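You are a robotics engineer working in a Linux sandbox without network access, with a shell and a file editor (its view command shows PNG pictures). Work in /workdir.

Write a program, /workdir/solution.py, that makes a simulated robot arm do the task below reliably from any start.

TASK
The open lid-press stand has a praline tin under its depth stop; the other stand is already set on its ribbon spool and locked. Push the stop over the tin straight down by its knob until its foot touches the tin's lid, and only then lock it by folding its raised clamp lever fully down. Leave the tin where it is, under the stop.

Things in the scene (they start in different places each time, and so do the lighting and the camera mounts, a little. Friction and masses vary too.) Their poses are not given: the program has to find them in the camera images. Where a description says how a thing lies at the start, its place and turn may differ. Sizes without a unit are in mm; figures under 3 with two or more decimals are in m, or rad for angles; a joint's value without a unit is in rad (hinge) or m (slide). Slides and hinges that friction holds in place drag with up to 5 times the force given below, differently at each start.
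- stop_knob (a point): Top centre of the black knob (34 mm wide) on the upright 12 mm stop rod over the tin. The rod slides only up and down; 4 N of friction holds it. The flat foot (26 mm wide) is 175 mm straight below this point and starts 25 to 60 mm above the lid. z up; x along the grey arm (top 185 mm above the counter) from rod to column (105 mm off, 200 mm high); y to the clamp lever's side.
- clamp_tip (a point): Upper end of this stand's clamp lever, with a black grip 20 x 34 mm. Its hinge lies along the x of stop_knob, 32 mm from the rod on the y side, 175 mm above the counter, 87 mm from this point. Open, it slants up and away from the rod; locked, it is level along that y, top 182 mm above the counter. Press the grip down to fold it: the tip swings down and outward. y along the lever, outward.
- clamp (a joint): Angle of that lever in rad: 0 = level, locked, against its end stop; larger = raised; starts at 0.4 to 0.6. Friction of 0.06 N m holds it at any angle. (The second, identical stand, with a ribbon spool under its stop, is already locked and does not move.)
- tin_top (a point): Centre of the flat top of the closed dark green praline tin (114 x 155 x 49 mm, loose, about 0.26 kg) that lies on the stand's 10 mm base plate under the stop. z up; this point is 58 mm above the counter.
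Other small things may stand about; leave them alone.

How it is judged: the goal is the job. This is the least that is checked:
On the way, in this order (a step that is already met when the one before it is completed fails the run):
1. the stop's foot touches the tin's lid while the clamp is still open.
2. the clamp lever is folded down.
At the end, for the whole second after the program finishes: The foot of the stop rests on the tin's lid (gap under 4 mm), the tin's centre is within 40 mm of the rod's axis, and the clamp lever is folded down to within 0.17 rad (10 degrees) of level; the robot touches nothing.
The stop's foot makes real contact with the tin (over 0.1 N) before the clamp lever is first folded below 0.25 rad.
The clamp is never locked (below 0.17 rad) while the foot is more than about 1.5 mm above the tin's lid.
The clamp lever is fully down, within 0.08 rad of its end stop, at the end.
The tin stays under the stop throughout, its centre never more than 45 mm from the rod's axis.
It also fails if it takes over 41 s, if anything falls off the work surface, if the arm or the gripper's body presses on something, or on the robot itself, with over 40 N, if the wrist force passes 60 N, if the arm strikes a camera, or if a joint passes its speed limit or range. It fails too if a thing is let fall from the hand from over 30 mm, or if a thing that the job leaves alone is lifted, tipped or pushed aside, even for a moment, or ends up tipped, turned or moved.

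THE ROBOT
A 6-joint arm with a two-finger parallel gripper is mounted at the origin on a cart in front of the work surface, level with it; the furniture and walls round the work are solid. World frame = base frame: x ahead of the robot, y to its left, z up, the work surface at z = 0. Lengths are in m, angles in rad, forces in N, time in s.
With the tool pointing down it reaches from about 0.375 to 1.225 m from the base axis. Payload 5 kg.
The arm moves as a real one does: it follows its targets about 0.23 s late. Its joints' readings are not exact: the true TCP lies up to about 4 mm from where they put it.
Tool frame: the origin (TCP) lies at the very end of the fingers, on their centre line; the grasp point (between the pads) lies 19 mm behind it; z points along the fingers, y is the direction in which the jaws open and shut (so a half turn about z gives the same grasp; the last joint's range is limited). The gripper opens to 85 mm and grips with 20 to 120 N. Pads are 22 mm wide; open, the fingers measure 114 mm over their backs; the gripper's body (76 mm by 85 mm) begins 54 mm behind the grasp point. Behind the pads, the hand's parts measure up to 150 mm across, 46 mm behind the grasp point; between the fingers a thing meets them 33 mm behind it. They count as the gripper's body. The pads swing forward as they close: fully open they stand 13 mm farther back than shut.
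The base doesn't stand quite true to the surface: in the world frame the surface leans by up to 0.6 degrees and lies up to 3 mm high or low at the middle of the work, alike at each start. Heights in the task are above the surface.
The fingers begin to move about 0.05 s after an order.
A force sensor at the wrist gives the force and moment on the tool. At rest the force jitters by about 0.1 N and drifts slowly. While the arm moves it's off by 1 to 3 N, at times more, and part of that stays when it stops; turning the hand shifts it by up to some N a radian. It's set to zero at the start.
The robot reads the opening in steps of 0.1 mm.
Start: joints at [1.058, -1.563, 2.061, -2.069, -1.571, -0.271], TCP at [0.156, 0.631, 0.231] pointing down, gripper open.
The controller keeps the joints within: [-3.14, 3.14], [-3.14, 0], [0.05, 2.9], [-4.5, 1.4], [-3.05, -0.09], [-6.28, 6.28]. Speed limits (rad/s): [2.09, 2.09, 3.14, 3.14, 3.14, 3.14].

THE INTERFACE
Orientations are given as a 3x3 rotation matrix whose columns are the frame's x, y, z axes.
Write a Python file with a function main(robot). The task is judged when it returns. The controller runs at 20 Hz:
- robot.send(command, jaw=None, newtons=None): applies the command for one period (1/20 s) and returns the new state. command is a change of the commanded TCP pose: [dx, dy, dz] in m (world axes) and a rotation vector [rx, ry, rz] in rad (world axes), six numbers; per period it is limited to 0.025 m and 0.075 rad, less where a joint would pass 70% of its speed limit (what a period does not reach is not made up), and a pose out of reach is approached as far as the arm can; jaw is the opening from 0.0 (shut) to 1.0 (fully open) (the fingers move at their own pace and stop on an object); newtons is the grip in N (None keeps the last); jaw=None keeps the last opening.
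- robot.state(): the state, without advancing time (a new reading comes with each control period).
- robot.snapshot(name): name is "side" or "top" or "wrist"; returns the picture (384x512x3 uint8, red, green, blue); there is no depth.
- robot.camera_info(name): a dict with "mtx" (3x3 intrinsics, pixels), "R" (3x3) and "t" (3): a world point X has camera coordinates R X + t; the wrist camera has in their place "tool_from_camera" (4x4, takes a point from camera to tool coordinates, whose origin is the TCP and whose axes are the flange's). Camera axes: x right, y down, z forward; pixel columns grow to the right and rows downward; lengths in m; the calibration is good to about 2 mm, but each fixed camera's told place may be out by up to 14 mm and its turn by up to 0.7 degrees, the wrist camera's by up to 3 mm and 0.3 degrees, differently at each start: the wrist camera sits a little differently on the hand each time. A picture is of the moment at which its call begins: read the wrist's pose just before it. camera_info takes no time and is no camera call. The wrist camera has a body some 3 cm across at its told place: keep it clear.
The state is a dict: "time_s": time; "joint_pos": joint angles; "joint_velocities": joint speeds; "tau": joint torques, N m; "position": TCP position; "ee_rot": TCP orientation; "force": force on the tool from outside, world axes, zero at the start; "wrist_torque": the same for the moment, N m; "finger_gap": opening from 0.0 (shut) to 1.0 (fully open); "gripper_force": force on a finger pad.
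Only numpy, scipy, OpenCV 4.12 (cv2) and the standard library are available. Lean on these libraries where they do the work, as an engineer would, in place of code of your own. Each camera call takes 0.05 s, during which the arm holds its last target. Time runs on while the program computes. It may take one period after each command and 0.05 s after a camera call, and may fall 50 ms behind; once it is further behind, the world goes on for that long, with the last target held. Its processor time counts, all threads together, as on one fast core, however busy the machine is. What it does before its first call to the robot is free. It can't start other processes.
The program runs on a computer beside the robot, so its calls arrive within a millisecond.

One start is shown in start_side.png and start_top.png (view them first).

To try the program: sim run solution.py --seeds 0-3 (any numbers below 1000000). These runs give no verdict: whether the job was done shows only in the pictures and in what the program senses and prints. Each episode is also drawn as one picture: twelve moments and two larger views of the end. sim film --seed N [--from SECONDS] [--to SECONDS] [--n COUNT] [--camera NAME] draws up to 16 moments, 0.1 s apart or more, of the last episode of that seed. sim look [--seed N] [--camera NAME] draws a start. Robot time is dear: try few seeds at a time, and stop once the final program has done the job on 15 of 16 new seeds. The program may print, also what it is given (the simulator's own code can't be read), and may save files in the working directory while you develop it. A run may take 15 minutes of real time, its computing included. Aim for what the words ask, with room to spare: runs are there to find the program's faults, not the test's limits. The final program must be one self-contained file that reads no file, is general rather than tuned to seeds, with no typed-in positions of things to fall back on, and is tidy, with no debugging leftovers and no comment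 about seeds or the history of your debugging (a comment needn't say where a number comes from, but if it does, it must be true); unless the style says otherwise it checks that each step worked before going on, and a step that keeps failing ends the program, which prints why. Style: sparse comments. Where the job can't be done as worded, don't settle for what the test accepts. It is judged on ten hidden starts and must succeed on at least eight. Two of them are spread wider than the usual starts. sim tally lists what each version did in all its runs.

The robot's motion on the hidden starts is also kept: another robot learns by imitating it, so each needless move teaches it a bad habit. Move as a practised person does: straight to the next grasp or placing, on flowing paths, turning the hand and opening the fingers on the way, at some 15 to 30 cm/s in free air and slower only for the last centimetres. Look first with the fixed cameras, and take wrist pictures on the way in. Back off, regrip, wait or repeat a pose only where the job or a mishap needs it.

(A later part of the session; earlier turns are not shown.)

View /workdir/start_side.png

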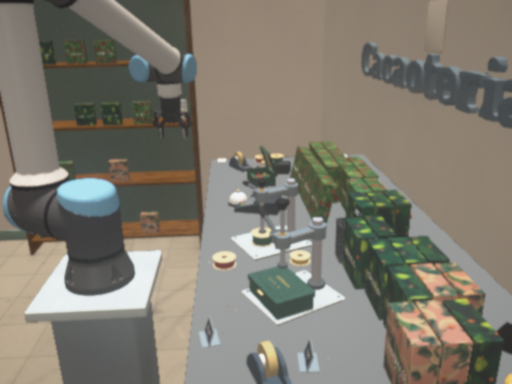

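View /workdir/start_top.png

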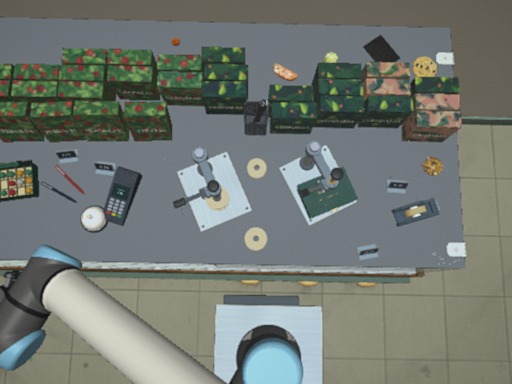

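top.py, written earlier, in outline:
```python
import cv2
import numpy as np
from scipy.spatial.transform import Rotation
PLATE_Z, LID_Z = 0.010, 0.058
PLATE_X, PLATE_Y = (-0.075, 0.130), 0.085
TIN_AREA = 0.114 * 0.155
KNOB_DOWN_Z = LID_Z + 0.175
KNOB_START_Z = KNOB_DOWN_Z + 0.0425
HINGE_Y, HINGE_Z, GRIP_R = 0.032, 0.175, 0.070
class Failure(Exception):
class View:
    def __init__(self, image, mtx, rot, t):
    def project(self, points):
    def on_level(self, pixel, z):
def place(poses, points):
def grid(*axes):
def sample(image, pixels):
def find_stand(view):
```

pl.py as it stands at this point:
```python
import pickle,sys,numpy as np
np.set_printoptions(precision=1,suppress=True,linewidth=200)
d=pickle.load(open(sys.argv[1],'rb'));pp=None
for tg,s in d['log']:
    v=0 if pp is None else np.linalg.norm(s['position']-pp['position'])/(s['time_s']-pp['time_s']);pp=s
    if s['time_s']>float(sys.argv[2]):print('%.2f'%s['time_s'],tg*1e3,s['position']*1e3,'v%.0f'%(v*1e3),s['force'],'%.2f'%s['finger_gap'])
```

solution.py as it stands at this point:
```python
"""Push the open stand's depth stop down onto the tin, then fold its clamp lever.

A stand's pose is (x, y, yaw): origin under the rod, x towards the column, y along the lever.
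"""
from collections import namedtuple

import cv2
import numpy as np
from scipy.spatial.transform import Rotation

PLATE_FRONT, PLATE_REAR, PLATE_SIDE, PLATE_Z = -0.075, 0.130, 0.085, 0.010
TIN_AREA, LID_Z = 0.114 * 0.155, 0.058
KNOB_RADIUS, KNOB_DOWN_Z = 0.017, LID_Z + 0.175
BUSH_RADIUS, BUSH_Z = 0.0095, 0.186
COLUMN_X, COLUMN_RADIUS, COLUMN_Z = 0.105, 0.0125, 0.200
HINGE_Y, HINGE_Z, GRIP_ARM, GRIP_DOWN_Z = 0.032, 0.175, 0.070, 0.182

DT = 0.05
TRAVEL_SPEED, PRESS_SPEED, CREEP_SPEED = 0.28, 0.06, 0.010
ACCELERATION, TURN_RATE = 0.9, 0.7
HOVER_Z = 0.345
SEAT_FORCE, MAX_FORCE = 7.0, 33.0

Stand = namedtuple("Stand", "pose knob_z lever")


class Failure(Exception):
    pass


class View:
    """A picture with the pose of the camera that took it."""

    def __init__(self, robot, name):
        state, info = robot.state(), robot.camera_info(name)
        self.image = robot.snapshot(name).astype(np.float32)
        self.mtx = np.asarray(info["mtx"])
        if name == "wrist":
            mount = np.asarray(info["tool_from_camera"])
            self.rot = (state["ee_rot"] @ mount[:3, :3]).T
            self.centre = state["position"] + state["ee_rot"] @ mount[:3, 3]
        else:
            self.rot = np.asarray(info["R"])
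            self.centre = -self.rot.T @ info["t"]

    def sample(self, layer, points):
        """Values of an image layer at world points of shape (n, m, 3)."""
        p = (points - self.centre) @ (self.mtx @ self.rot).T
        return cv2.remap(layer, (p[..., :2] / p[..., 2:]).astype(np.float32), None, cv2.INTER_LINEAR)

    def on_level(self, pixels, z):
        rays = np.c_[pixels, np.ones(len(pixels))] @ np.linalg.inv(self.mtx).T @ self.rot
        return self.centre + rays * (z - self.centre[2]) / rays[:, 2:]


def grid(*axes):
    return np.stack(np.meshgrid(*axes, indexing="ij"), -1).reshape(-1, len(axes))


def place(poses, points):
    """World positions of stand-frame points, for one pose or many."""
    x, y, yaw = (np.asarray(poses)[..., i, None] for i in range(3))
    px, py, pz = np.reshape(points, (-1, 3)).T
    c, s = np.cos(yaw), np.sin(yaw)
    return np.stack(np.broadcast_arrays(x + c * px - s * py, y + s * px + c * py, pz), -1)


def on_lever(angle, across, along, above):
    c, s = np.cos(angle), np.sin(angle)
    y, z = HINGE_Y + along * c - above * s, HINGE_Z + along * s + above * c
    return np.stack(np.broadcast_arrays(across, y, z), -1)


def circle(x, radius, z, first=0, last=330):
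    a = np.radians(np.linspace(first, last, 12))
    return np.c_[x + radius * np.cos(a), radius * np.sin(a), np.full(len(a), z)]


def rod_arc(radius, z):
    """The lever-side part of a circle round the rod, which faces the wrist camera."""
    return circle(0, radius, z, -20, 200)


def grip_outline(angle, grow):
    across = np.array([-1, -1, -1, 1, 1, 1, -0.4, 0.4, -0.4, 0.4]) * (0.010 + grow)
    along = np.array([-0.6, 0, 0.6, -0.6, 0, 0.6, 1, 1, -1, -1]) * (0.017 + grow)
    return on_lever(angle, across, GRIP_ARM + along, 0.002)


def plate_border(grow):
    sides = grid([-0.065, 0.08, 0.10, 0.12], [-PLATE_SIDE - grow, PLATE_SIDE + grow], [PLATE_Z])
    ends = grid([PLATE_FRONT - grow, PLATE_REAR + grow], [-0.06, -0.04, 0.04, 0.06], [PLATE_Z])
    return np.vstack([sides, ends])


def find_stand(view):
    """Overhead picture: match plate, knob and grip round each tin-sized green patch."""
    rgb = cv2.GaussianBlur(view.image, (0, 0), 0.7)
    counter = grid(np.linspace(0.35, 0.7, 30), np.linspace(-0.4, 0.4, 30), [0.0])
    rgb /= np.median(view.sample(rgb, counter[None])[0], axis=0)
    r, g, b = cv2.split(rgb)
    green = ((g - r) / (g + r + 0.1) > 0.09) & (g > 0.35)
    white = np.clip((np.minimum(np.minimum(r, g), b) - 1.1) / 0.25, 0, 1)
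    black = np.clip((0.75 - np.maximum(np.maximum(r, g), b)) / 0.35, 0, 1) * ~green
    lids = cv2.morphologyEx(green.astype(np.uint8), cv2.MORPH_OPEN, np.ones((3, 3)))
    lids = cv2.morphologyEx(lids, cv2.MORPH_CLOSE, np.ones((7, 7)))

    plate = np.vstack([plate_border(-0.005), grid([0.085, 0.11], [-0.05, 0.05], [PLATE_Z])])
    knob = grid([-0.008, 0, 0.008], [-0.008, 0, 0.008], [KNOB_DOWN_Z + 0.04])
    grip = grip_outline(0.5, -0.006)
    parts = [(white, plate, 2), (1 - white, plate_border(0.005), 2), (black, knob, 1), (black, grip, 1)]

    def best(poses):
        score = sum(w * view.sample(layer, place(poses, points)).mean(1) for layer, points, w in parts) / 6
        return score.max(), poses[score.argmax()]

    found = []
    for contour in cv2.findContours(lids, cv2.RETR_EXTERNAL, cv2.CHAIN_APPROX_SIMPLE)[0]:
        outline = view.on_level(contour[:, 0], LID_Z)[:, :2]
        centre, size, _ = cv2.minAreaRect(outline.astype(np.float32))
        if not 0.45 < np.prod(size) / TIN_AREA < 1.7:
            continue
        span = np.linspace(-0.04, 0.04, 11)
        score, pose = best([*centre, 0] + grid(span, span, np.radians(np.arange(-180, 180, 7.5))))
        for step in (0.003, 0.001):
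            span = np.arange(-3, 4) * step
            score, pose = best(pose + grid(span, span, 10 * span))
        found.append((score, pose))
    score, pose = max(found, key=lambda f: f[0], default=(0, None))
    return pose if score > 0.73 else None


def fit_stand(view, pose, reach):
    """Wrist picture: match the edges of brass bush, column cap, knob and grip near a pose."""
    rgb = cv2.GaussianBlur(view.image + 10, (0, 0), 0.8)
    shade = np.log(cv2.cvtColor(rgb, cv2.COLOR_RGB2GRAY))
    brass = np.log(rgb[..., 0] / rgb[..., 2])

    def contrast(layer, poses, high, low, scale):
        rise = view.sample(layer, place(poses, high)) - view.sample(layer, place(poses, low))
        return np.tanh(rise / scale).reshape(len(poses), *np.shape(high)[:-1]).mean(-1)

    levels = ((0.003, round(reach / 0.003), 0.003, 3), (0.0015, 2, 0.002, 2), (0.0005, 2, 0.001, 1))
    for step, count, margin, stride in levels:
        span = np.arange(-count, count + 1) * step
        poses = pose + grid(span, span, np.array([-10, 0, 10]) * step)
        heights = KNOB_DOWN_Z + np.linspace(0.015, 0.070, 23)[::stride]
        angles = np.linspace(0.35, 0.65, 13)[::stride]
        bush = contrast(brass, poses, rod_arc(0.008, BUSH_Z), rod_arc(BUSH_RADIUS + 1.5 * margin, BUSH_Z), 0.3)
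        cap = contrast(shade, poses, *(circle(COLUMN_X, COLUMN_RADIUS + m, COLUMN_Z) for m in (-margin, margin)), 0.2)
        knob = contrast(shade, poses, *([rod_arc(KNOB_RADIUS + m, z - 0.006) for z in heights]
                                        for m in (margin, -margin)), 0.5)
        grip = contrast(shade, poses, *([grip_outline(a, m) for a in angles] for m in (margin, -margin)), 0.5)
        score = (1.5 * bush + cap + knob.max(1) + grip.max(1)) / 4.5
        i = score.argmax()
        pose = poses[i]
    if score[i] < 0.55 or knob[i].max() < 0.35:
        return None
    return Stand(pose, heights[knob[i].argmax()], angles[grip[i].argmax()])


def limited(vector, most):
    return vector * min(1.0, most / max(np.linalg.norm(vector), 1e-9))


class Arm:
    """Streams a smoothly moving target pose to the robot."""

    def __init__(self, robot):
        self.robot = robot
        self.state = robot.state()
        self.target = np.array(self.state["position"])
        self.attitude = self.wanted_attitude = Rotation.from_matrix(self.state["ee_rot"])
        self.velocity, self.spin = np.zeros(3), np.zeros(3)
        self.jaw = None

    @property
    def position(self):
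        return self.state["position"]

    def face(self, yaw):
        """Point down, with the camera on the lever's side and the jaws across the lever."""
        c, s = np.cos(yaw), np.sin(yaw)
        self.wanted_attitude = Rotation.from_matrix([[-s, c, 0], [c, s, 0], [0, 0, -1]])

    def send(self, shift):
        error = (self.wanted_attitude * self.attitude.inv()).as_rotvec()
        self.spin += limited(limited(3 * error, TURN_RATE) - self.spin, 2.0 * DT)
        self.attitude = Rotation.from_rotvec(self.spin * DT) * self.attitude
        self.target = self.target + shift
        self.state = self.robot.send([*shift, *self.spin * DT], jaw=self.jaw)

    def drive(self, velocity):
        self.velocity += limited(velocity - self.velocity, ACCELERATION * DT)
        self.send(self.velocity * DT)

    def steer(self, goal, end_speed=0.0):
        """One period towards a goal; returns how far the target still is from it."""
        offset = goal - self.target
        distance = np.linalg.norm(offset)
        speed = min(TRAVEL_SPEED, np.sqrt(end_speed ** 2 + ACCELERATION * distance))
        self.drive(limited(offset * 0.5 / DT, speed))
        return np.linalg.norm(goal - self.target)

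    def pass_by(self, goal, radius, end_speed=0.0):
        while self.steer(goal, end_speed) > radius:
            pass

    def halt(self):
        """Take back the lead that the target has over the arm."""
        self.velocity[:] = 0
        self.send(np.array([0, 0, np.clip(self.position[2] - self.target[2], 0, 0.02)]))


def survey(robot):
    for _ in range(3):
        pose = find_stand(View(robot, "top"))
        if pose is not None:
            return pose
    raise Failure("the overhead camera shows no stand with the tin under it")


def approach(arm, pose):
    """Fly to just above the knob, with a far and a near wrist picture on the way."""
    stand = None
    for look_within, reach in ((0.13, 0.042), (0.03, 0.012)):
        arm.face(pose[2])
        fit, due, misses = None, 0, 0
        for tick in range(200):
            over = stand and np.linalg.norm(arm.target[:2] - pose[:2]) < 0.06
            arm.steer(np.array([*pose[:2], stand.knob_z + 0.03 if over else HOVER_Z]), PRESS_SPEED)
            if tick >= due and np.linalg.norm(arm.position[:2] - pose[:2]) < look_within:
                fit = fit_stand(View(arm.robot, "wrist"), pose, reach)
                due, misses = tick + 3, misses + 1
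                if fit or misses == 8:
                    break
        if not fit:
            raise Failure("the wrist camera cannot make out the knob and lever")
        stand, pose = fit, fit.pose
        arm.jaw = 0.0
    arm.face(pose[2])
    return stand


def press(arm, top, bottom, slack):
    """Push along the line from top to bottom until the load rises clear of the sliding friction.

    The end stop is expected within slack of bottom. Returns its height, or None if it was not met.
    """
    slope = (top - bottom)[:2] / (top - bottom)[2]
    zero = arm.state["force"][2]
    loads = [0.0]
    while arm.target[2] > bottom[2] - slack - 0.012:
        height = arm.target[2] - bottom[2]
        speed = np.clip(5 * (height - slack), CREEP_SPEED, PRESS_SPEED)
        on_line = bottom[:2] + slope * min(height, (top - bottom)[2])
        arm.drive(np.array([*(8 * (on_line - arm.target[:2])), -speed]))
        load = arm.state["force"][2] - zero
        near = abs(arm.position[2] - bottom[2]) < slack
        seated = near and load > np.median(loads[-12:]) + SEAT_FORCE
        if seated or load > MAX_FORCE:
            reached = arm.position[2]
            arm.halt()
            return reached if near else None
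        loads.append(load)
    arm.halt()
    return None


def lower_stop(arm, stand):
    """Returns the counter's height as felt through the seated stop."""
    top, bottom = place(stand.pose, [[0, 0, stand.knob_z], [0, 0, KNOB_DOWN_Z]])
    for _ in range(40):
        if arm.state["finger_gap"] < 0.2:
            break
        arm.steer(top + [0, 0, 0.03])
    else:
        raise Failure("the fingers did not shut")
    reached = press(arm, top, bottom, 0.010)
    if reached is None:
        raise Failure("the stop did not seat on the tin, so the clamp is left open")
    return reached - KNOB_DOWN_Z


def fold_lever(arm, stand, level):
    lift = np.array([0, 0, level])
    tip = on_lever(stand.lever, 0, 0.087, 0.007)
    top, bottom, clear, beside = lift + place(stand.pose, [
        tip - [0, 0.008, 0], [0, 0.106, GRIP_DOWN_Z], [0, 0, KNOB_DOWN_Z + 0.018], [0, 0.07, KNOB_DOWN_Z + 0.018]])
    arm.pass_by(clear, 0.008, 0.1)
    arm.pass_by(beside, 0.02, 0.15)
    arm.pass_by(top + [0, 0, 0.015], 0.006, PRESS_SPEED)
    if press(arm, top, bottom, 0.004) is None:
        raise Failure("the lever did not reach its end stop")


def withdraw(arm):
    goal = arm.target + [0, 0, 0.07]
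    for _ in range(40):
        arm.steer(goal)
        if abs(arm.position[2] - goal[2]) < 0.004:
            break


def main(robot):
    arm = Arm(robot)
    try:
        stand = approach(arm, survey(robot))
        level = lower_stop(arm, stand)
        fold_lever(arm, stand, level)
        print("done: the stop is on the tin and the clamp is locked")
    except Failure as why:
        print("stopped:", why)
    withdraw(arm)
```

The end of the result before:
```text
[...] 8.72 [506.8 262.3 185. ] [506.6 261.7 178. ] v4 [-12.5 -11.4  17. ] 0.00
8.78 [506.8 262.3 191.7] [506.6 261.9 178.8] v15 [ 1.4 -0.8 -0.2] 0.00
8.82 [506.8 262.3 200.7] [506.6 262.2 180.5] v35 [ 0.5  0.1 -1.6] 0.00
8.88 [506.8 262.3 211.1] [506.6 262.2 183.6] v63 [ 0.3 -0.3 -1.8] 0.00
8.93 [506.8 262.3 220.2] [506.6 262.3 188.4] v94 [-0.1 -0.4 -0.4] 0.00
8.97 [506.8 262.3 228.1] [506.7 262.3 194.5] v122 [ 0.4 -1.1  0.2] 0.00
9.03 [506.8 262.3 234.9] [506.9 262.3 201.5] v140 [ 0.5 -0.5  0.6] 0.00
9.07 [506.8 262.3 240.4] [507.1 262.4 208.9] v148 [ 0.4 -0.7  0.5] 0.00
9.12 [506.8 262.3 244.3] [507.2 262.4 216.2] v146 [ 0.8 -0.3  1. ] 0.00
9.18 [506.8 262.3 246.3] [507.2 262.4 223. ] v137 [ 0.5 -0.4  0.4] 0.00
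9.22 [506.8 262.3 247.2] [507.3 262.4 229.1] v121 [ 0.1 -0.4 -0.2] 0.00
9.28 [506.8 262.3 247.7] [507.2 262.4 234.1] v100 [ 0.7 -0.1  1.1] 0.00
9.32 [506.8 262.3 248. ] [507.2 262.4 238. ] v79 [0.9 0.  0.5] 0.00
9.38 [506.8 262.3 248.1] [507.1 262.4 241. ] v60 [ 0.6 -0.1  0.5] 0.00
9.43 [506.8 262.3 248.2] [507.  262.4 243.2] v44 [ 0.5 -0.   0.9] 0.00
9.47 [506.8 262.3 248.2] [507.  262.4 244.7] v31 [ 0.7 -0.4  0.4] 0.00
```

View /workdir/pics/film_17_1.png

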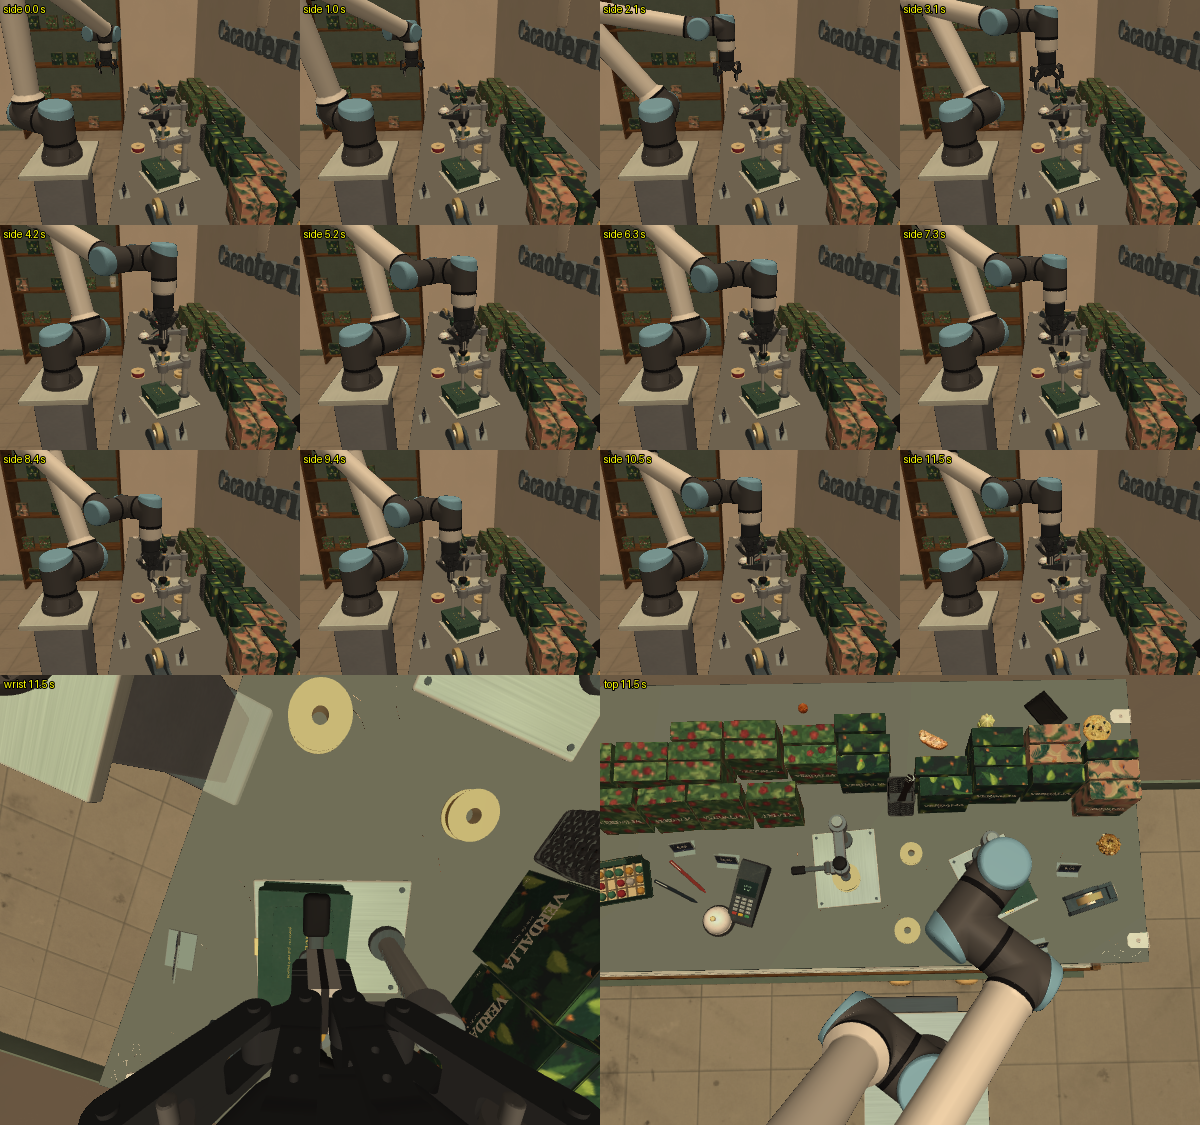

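```bash
cd /workdir; python3 - <<'E'
s=open('solution.py').read()
def rep(a,b):
    global s
    assert s.count(a)==1,a
    s=s.replace(a,b)
rep("0.28, 0.06, 0.010","0.28, 0.06, 0.007")
rep("SEAT_FORCE, MAX_FORCE = 7.0, 33.0","SEAT_FORCE, MAX_FORCE = 5.0, 30.0")
rep('''    levels = ((0.003, round(reach / 0.003), 0.003, 3), (0.0015, 2, 0.002, 2), (0.0005, 2, 0.001, 1))
    for step, count, margin, stride in levels:
        span = np.arange(-count, count + 1) * step
        poses = pose + grid(span, span, np.array([-10, 0, 10]) * step)
''','''    levels = ((0.003, round(reach / 0.003), 0, 0.003, 3), (0.0015, 2, 2, 0.002, 2), (0.0005, 2, 1, 0.001, 1))
    for step, shifts, turns, margin, stride in levels:
        span = np.arange(-shifts, shifts + 1) * step
        poses = pose + grid(span, span, np.arange(-turns, turns + 1) * 10 * step)
''')
rep('''        """Take back the lead that the target has over the arm."""
        self.velocity[:] = 0
        self.send(np.array([0, 0, np.clip(self.position[2] - self.target[2], 0, 0.02)]))
''','''        """End a push at once by putting the target just above the lagging arm."""
        self.velocity[:] = 0
        self.send(np.array([0, 0, np.clip(self.position[2] + 0.002 - self.target[2], 0, 0.02)]))

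    def move_to(self, goal):
        for _ in range(80):
            self.steer(goal)
            if np.linalg.norm(self.position - goal) < 0.005:
                return
''')
rep("(0.03, 0.012)","(0.04, 0.012)")
rep("stand.knob_z + 0.03 if over","stand.knob_z + 0.025 if over")
i=s.index("def press(")
s=s[:i]+'''def press(arm, top, bottom, slack):
    """Push along the line from top to bottom until the load rises clear of the sliding friction.

    Returns the height of the end stop, or None if there is none within slack of bottom.
    """
    slope = (top - bottom)[:2] / (top - bottom)[2]
    zero = arm.state["force"][2]
    loads, reached = [0.0], None
    while arm.target[2] > bottom[2] - slack - 0.002 and loads[-1] < MAX_FORCE:
        height = arm.target[2] - bottom[2]
        speed = np.clip(5 * (height - 0.6 * slack), CREEP_SPEED, PRESS_SPEED)
        on_line = bottom[:2] + slope * min(height, (top - bottom)[2])
        arm.drive(np.array([*(8 * (on_line - arm.target[:2])), -speed]))
        load = arm.state["force"][2] - zero
        if abs(arm.position[2] - bottom[2]) < slack and load > np.median(loads[-7:]) + SEAT_FORCE:
            reached = arm.position[2]
            break
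        loads.append(load)
    arm.halt()
    return reached


def lower_stop(arm, stand):
    """Returns the fingertips' height on the seated knob, or None."""
    top, bottom = place(stand.pose, [[0, 0, stand.knob_z], [0, 0, KNOB_DOWN_Z]])
    for _ in range(60):
        if arm.steer(top + [0, 0, 0.025], PRESS_SPEED) < 0.01 and arm.state["finger_gap"] < 0.6:
            return press(arm, top, bottom, 0.010)
    raise Failure("the fingers did not shut")


def fold_lever(arm, stand, seated_z):
    """Returns the fingertips' height on the locked lever, or None. Heights count from the seated knob."""
    tip = on_lever(stand.lever, 0, 0.087, 0.007)
    pass_z = KNOB_DOWN_Z + 0.018
    points = [[0, 0, pass_z], [0, 0.07, pass_z], tip - [0, 0.008, 0], [0, 0.106, GRIP_DOWN_Z]]
    above, beside, top, bottom = place(stand.pose, points) + [0, 0, seated_z - KNOB_DOWN_Z]
    arm.pass_by(above, 0.008, 0.1)
    arm.pass_by(beside, 0.02, 0.15)
    arm.pass_by(top + [0, 0, 0.015], 0.006, PRESS_SPEED)
    return press(arm, top, bottom, 0.004)


def persist(step, arm, stand, complaint, *args):
    """Run a step; after a miss, rise, look again and repeat it. Returns its result and the stand."""
    for attempt in range(3):
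        if attempt:
            arm.pass_by(np.array([*arm.target[:2], HOVER_Z - 0.03]), 0.02, 0.1)
            arm.move_to(np.array([*stand.pose[:2], HOVER_Z]))
            stand = fit_stand(View(arm.robot, "wrist"), stand.pose, 0.03) or stand
            arm.face(stand.pose[2])
        result = step(arm, stand, *args)
        if result is not None:
            return result, stand
    raise Failure(complaint)


def main(robot):
    arm = Arm(robot)
    try:
        stand = approach(arm, survey(robot))
        seated_z, stand = persist(lower_stop, arm, stand, "the stop does not seat on the tin; clamp left open")
        persist(fold_lever, arm, stand, "the lever does not reach its end stop", seated_z)
        print("done: the stop is on the tin and the clamp is locked")
    except Failure as why:
        print("stopped:", why)
    arm.move_to(arm.target + [0, 0, 0.06])
'''
rep("np.linspace(0.015, 0.070, 23)","np.linspace(0.0, 0.070, 29)")
rep("np.linspace(0.35, 0.65, 13)","np.linspace(0.35, 0.65, 13)")
open('solution.py','w').write(s)
E
(cat solution.py; cat <<'E'
def main(robot):
    a=Arm(robot);a.face(0.6);a.jaw=0
    for g in ([0.36,0.0,0.35],[0.30,0,0.345],[0.29,0.0,0.18]):
        a.move_to(np.array(g));print(g,a.position.round(4),a.state['joint_pos'].round(2),a.state['force'].round(1))
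E
) > p2.py; sim run p2.py --seeds 6;  cat solution.py tail.py > dbg.py; sim run dbg.py --seeds 2-7
```

```text
seed 6: ran (6.3 s)
  peaks (forces smoothed over 0.04 s; joint_speed as a share of its limit): {'wrist_N': 1.14, 'joint_speed': 0.41}
  printed:
    [0.36, 0.0, 0.35] [0.3588 0.0047 0.3491] [-0.49 -2.23  2.28 -1.62 -1.57 -2.66] [-0.9 -0.4 -0.1]
    [0.3, 0, 0.345] [ 3.035e-01 -1.000e-04  3.455e-01] [-0.61 -2.38  2.32 -1.52 -1.57 -2.78] [-1.2  0.3  0.1]
    [0.29, 0.0, 0.18] [ 0.2903 -0.      0.1842] [-0.64 -2.38  2.61 -1.8  -1.57 -2.81] [-0.7  0.1 -0.3]
seed 6 drawn, picture: /workdir/pics/film_18_6.png
1 run
seed 2: ran (10.56 s, 0.11 s of it while the program computed)
  peaks (forces smoothed over 0.04 s; joint_speed as a share of its limit): {'wrist_N': 20.9, 'joint_speed': 0.3}
  printed:
    top [ 0.4495  0.1202 -0.4527]
    fit t=2.26 (array([ 0.4355,  0.1172, -0.4527]), 0.268, 0.5)
    fit t=2.61 (array([ 0.4355,  0.1162, -0.4427]), 0.268, 0.5)
    press t=5.61 dz mm -2.7 Fz med/max 2.8 19.8 lat 13.4 xyerr [ 0.2 -0.1]
    press t=8.36 dz mm -0.5 Fz med/max 1.1 11.7 lat 8.5 xyerr [ 0.1 -0.1]
    done: the stop is on the tin and the clamp is locked
seed 3: ran (11.42 s, 0.12 s of it while the program computed)
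  peaks (forces smoothed over 0.04 s; joint_speed as a share of its limit): {'wrist_N': 15.93, 'joint_speed': 0.35}
  printed:
    top [ 0.4967 -0.1418  0.1509]
    fit t=3.17 (array([ 0.4937, -0.1258,  0.1609]), 0.2705, 0.525)
    fit t=3.47 (array([ 0.4932, -0.1263,  0.1559]), 0.2705, 0.525)
    press t=6.37 dz mm -1.6 Fz med/max 2.5 16.0 lat 9.7 xyerr [ 0.1 -0.2]
    press t=9.22 dz mm -0.6 Fz med/max 2.4 14.2 lat 5.9 xyerr [ 0.5 -0.2]
    done: the stop is on the tin and the clamp is locked
seed 4: ran (10.46 s, 0.11 s of it while the program computed)
  peaks (forces smoothed over 0.04 s; joint_speed as a share of its limit): {'wrist_N': 22.03, 'joint_speed': 0.28}
  printed:
    top [0.4292 0.2212 0.05  ]
    fit t=1.91 (array([0.4362, 0.2237, 0.06  ]), 0.2655, 0.6)
    fit t=2.31 (array([0.4367, 0.2212, 0.055 ]), 0.2655, 0.6)
    press t=5.36 dz mm -3.2 Fz med/max 2.6 20.7 lat 13.7 xyerr [ 0.2 -0. ]
    press t=8.26 dz mm -0.6 Fz med/max 2.1 13.8 lat 10.5 xyerr [ 0.3 -0.1]
    done: the stop is on the tin and the clamp is locked
seed 5: ran (11.21 s, 0.06 s of it while the program computed)
  peaks (forces smoothed over 0.04 s; joint_speed as a share of its limit): {'wrist_N': 17.05, 'joint_speed': 0.39}
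  printed:
    top [ 0.4296 -0.1322 -0.2009]
    fit t=3.01 (array([ 0.4331, -0.1247, -0.1959]), 0.258, 0.575)
    fit t=3.36 (array([ 0.4331, -0.1262, -0.1909]), 0.2605, 0.575)
    press t=6.11 dz mm -1.6 Fz med/max 2.6 16.5 lat 10.2 xyerr [ 0.1 -0.2]
    press t=9.01 dz mm -0.7 Fz med/max 1.7 14.8 lat 8.4 xyerr [ 0.4 -0.2]
    done: the stop is on the tin and the clamp is locked
seed 6: ran (10.5 s, 0.05 s of it while the program computed)
  peaks (forces smoothed over 0.04 s; joint_speed as a share of its limit): {'wrist_N': 16.91, 'joint_speed': 0.25}
  printed:
    top [ 0.5426  0.203  -0.3827]
    fit t=2.15 (array([ 0.5451,  0.21  , -0.3977]), 0.258, 0.575)
    fit t=2.55 (array([ 0.5451,  0.208 , -0.3877]), 0.258, 0.55)
    press t=5.50 dz mm -3.2 Fz med/max 2.6 16.1 lat 9.9 xyerr [ 0.2 -0. ]
    press t=8.35 dz mm -0.6 Fz med/max 1.9 14.7 lat 11.0 xyerr [ 0.2 -0.1]
    done: the stop is on the tin and the clamp is locked
seed 7: ran (11.17 s, 0.07 s of it while the program computed)
  peaks (forces smoothed over 0.04 s; joint_speed as a share of its limit): {'wrist_N': 17.38, 'joint_speed': 0.35}
  printed:
    top [ 0.4621 -0.0835  0.1709]
    fit t=2.87 (array([ 0.4586, -0.081 ,  0.1459]), 0.2705, 0.45)
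    fit t=3.27 (array([ 0.4581, -0.08  ,  0.1609]), 0.2755, 0.5)
    press t=6.17 dz mm -1.8 Fz med/max 2.8 16.7 lat 11.6 xyerr [ 0.1 -0.1]
    press t=8.97 dz mm -0.6 Fz med/max 1.0 13.1 lat 5.9 xyerr [ 0.3 -0.1]
    done: the stop is on the tin and the clamp is locked
seed 2 drawn, picture: /workdir/pics/film_24_2.png
seed 3 drawn, picture: /workdir/pics/film_24_3.png
seed 4 drawn, picture: /workdir/pics/film_24_4.png
seed 5 drawn, picture: /workdir/pics/film_24_5.png
seed 6 drawn, picture: /workdir/pics/film_24_6.png
seed 7 drawn, picture: /workdir/pics/film_24_7.png
6 run
```

```bash
cd /workdir; sim film --seed 3 --from 4.0 --to 10 --n 12 --camera wrist; (cat solution.py tail.py; cat <<'E'
_l,_f=lower_stop,fold_lever;cnt=[0,0]
def lower_stop(arm,stand):
    cnt[0]+=1
    return _l(arm,stand._replace(pose=stand.pose+[-0.04*(cnt[0]==1),0,0]))
def fold_lever(arm,stand,z):
    cnt[1]+=1
    return _f(arm,stand._replace(pose=stand.pose+[0,0,0.35*(cnt[1]==1)]),z)
E
) > inj.py; sim run inj.py --seeds 9
python3 - <<'E'
import pickle,glob,cv2,numpy as np
o=[]
for f in sorted(glob.glob('d/r_*')):
    d=pickle.load(open(f,'rb'));im=[s for s in d['shots'] if s[0]=='side'][-1][2]
    o.append(cv2.resize(im[150:330,200:360],None,fx=3,fy=3,interpolation=cv2.INTER_CUBIC))
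cv2.imwrite('m.png',np.vstack([np.hstack(o[:4]),np.hstack(o[4:8])])[...,::-1])
E
```

View /workdir/m.png

```text
picture: /workdir/pics/part_1_3.png
seed 9: ran (22.47 s, 0.07 s of it while the program computed)
  peaks (forces smoothed over 0.04 s; joint_speed as a share of its limit): {'wrist_N': 17.29, 'joint_speed': 0.36}
  printed:
    top [ 0.4632 -0.1069  0.04  ]
    fit t=2.97 None
    fit t=3.17 (array([ 0.4512, -0.1079,  0.065 ]), 0.263, 0.65)
    fit t=3.37 (array([ 0.4507, -0.1074,  0.045 ]), 0.2655, 0.6)
    press t=7.72 dz mm None Fz med/max -0.1 0.9 lat 1.2 xyerr [0. 0.]
    fit t=8.92 (array([ 0.4507, -0.1074,  0.05  ]), 0.2655, 0.575)
    press t=12.02 dz mm -1.7 Fz med/max 2.4 16.5 lat 10.6 xyerr [ 0.1 -0.1]
    press t=15.42 dz mm None Fz med/max 0.3 7.6 lat 6.4 xyerr [-0.2  1.1]
    fit t=17.07 (array([ 0.4502, -0.1069,  0.045 ]), 0.238, 0.5)
    press t=20.27 dz mm -0.5 Fz med/max 2.7 12.3 lat 5.1 xyerr [ 0.4 -0.3]
    done: the stop is on the tin and the clamp is locked
seed 9 drawn, picture: /workdir/pics/film_25_9.png
1 run
```

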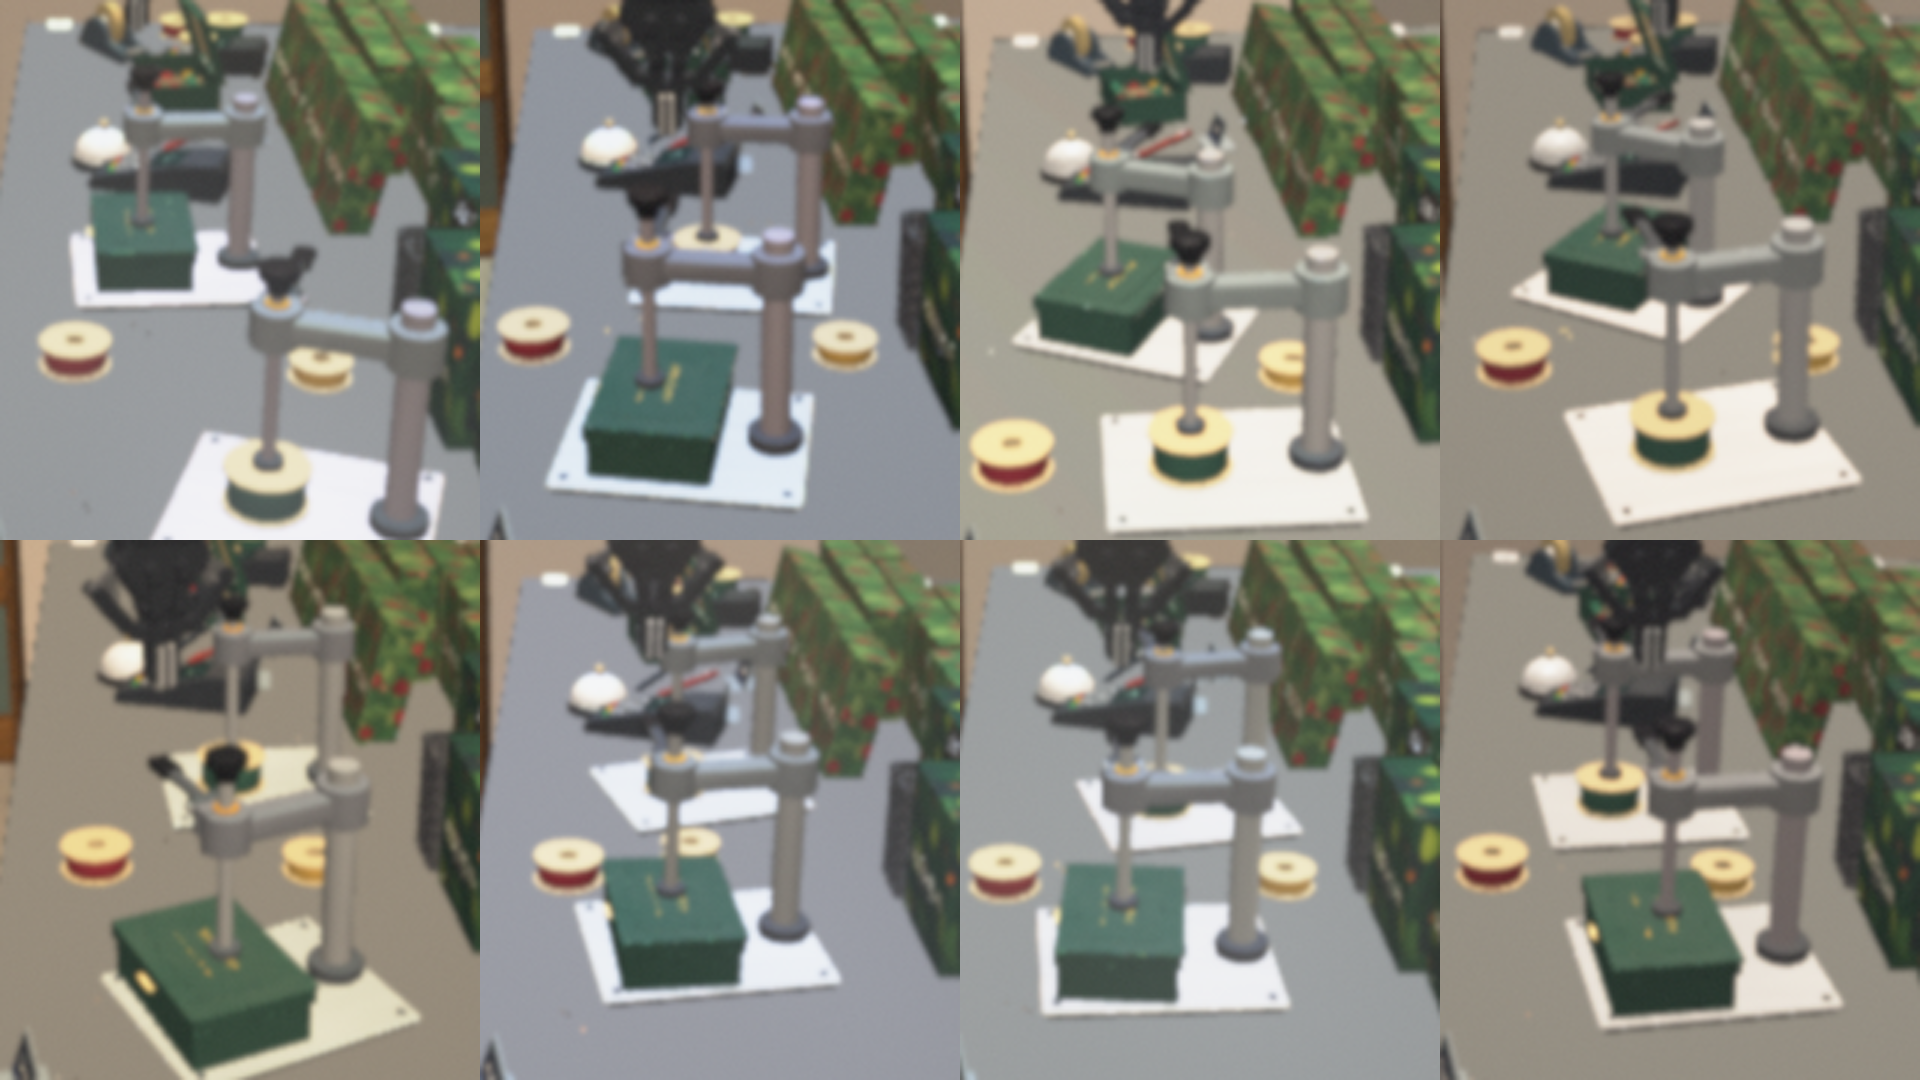

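View /workdir/pics/part_1_3.png

```bash
cd /workdir; cat > mg.py <<'E'
import pickle,glob,numpy as np,cv2,sys
src=open('solution.py').read().replace("    if score[i] <","    print('   wrist',np.round([score[i],bush[i],cap[i],knob[i].max(),grip[i].max()],2),end='')\n    if score[i] <").replace("    score, pose = max(found","    print('top',np.round(sorted(f[0] for f in found),2)[-2:],end='')\n    score, pose = max(found")
exec(src)
class R:
    def __init__(s,x):s.x=x
    def state(s):return s.x[1]
    def snapshot(s,n):return s.x[2]
    def camera_info(s,n):return s.x[3]
for f in sorted(glob.glob('d/r_*')):
    sh=pickle.load(open(f,'rb'))['shots']
    p=find_stand(View(R(sh[0]),'top'))
    for x in sh[1:-2]:
        r=fit_stand(View(R(x),'wrist'),p,0.042)
    print()
E
python3 mg.py; python3 pl.py d/r_0.497_-0.142.pkl 2.7 | head -32
```

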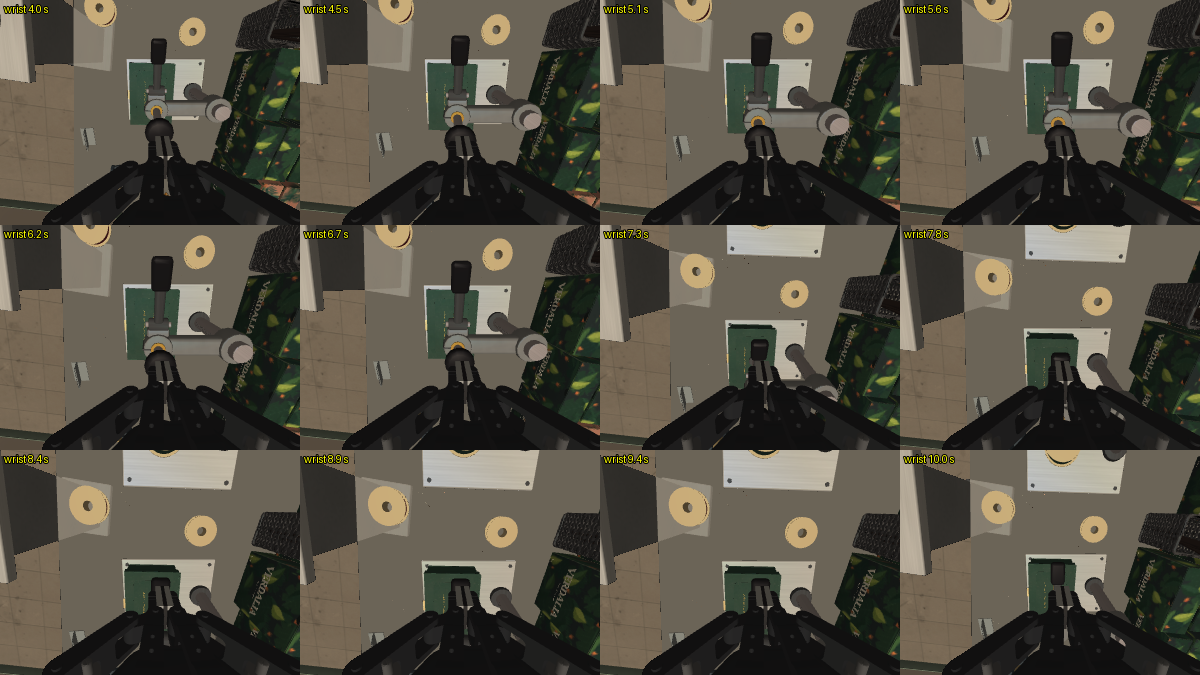

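```text
top [0.58 0.95]   wrist [0.69 0.91 0.6  0.68 0.48]   wrist [0.7  0.94 0.46 0.68 0.59]
top [0.6 0.9]   wrist [0.78 0.94 0.72 0.74 0.64]   wrist [0.83 0.95 0.69 0.91 0.69]
top [0.61 0.97]   wrist [0.66 0.9  0.4  0.48 0.76]   wrist [0.84 0.94 0.64 0.92 0.79]
top [0.6  0.95]   wrist [0.65 0.85 0.41 0.5  0.72]   wrist [0.81 0.94 0.53 0.91 0.78]
top [0.6 0.9]   wrist [0.76 0.94 0.82 0.68 0.52]   wrist [0.79 0.95 0.7  0.79 0.63]
top [0.6  0.89]   wrist [ 0.55  0.87 -0.05  0.67  0.56]   wrist [0.84 0.95 0.7  0.93 0.7 ]
top [0.56 0.91]   wrist [ 0.49  0.92 -0.22  0.65  0.38]   wrist [0.67 0.93 0.62 0.74 0.28]   wrist [0.74 0.93 0.7  0.73 0.52]   wrist [0.77 0.93 0.7  0.73 0.64]   wrist [0.63 0.55 0.71 0.66 0.66]
top [0.6  0.91]   wrist [0.66 0.92 0.23 0.76 0.61]   wrist [0.83 0.89 0.77 0.92 0.71]
top [0.57 0.86]   wrist [0.75 0.87 0.92 0.4  0.74]   wrist [0.87 0.93 0.85 0.92 0.77]
2.71 [432.3   4.4 323.5] [408.9  62.1 315.3] v279 [ 0.2 -0.1 -0.9] 1.00
2.76 [437.9  -8.3 325.4] [414.4  49.5 317.2] v279 [0.4 0.4 0.4] 1.00
2.81 [443.5 -21.  327.2] [420.   36.8 319.1] v279 [ 0.1  0.1 -0.5] 1.00
2.86 [449.1 -33.7 329.1] [425.6  24.1 321. ] v279 [ 0.3 -0.6 -0.3] 1.00
2.91 [454.7 -46.4 331. ] [431.1  11.4 322.9] v280 [-1.1  0.2 -1.9] 1.00
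2.96 [460.3 -59.1 332.8] [436.7  -1.3 324.8] v280 [ 0.2 -0.5 -0.8] 1.00
3.01 [465.9 -71.8 334.7] [442.2 -14.  326.7] v280 [-0.9 -0.2 -0.3] 1.00
3.06 [471.3 -84.1 336.5] [447.8 -26.7 328.6] v280 [-1.  -1.  -0.4] 1.00
3.22 [476.5 -95.5 336.2] [462.8 -61.7 333.7] v243 [ 0.1 -2.   0.3] 1.00
3.27 [ 481.3 -105.7  334.1] [465.9 -69.4 334.5] v167 [-0.1  0.2 -0.3] 0.94
3.32 [ 485.7 -114.6  330.2] [469.2 -77.1 335. ] v168 [ 0.5 -0.6  0.5] 0.86
3.37 [ 489.4 -121.8  324.9] [472.8 -85.2 334.8] v177 [-1.  -0.5 -0.3] 0.78
3.42 [ 492.4 -127.2  318.6] [476.6 -93.4 333.6] v182 [-0.5  0.3  0.7] 0.69
3.52 [ 494.4 -130.5  311.8] [ 483.7 -108.2  328.3] v173 [-0.3 -0.3  0.2] 0.52
3.57 [ 495.5 -131.9  305.1] [ 486.5 -114.   325.2] v143 [-1.  -0.2  0.9] 0.42
3.62 [ 495.5 -131.4  299.2] [ 488.9 -118.9  321.4] v132 [ 0.2 -0.7 -0. ] 0.33
3.67 [ 495.  -129.9  295.2] [ 490.9 -122.7  316.9] v124 [ 0.3 -0.8  0.5] 0.24
3.72 [ 494.3 -128.5  292.2] [ 492.3 -125.3  312. ] v114 [ 0.5 -0.9  0.1] 0.14
3.77 [ 493.9 -127.6  289.2] [ 493.1 -126.8  307.3] v101 [ 0.6 -0.3  0.2] 0.05
3.82 [ 493.6 -127.1  286.2] [ 493.6 -127.5  302.9] v90 [ 1.1 -0.  -0. ] 0.00
3.87 [ 493.5 -126.7  283.2] [ 493.8 -127.7  298.9] v81 [-0.4  0.3 -0.5] 0.00
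3.92 [ 493.4 -126.6  280.2] [ 493.8 -127.6  295.1] v74 [0.4 0.5 0.3] 0.00
3.97 [ 493.3 -126.4  277.2] [ 493.8 -127.4  291.7] v69 [-0.2 -0.   0.2] 0.00
4.02 [ 493.3 -126.4  274.2] [ 493.7 -127.2  288.3] v68 [ 0.4 -0.5 -0.2] 0.00
4.07 [ 493.3 -126.3  271.2] [ 493.6 -127.   285.1] v65 [ 0.1 -0.5 -0.1] 0.00
4.12 [ 493.3 -126.3  268.2] [ 493.5 -126.9  281.9] v63 [ 0.1 -0.3 -0.1] 0.00
4.17 [ 493.2 -126.3  265.2] [ 493.5 -126.7  278.8] v62 [ 0.1  0.2 -0.3] 0.00
4.22 [ 493.2 -126.3  262.2] [ 493.4 -126.6  275.7] v61 [ 0.8  0.  -0.2] 0.00
4.27 [ 493.2 -126.3  259.2] [ 493.4 -126.5  272.7] v61 [ 0.7  0.2 -0.3] 0.00
4.32 [ 493.2 -126.3  256.2] [ 493.4 -126.5  269.7] v60 [-0.2 -0.   2.9] 0.00
4.37 [ 493.2 -126.3  253.2] [ 493.4 -126.5  266.8] v58 [-2.  -0.1  3.5] -0.00
4.42 [ 493.2 -126.3  250.2] [ 493.4 -126.5  263.8] v60 [-2.   0.4  3.3] -0.00
Exception ignored on flushing sys.stdout:
BrokenPipeError: [Errno 32] Broken pipe
```

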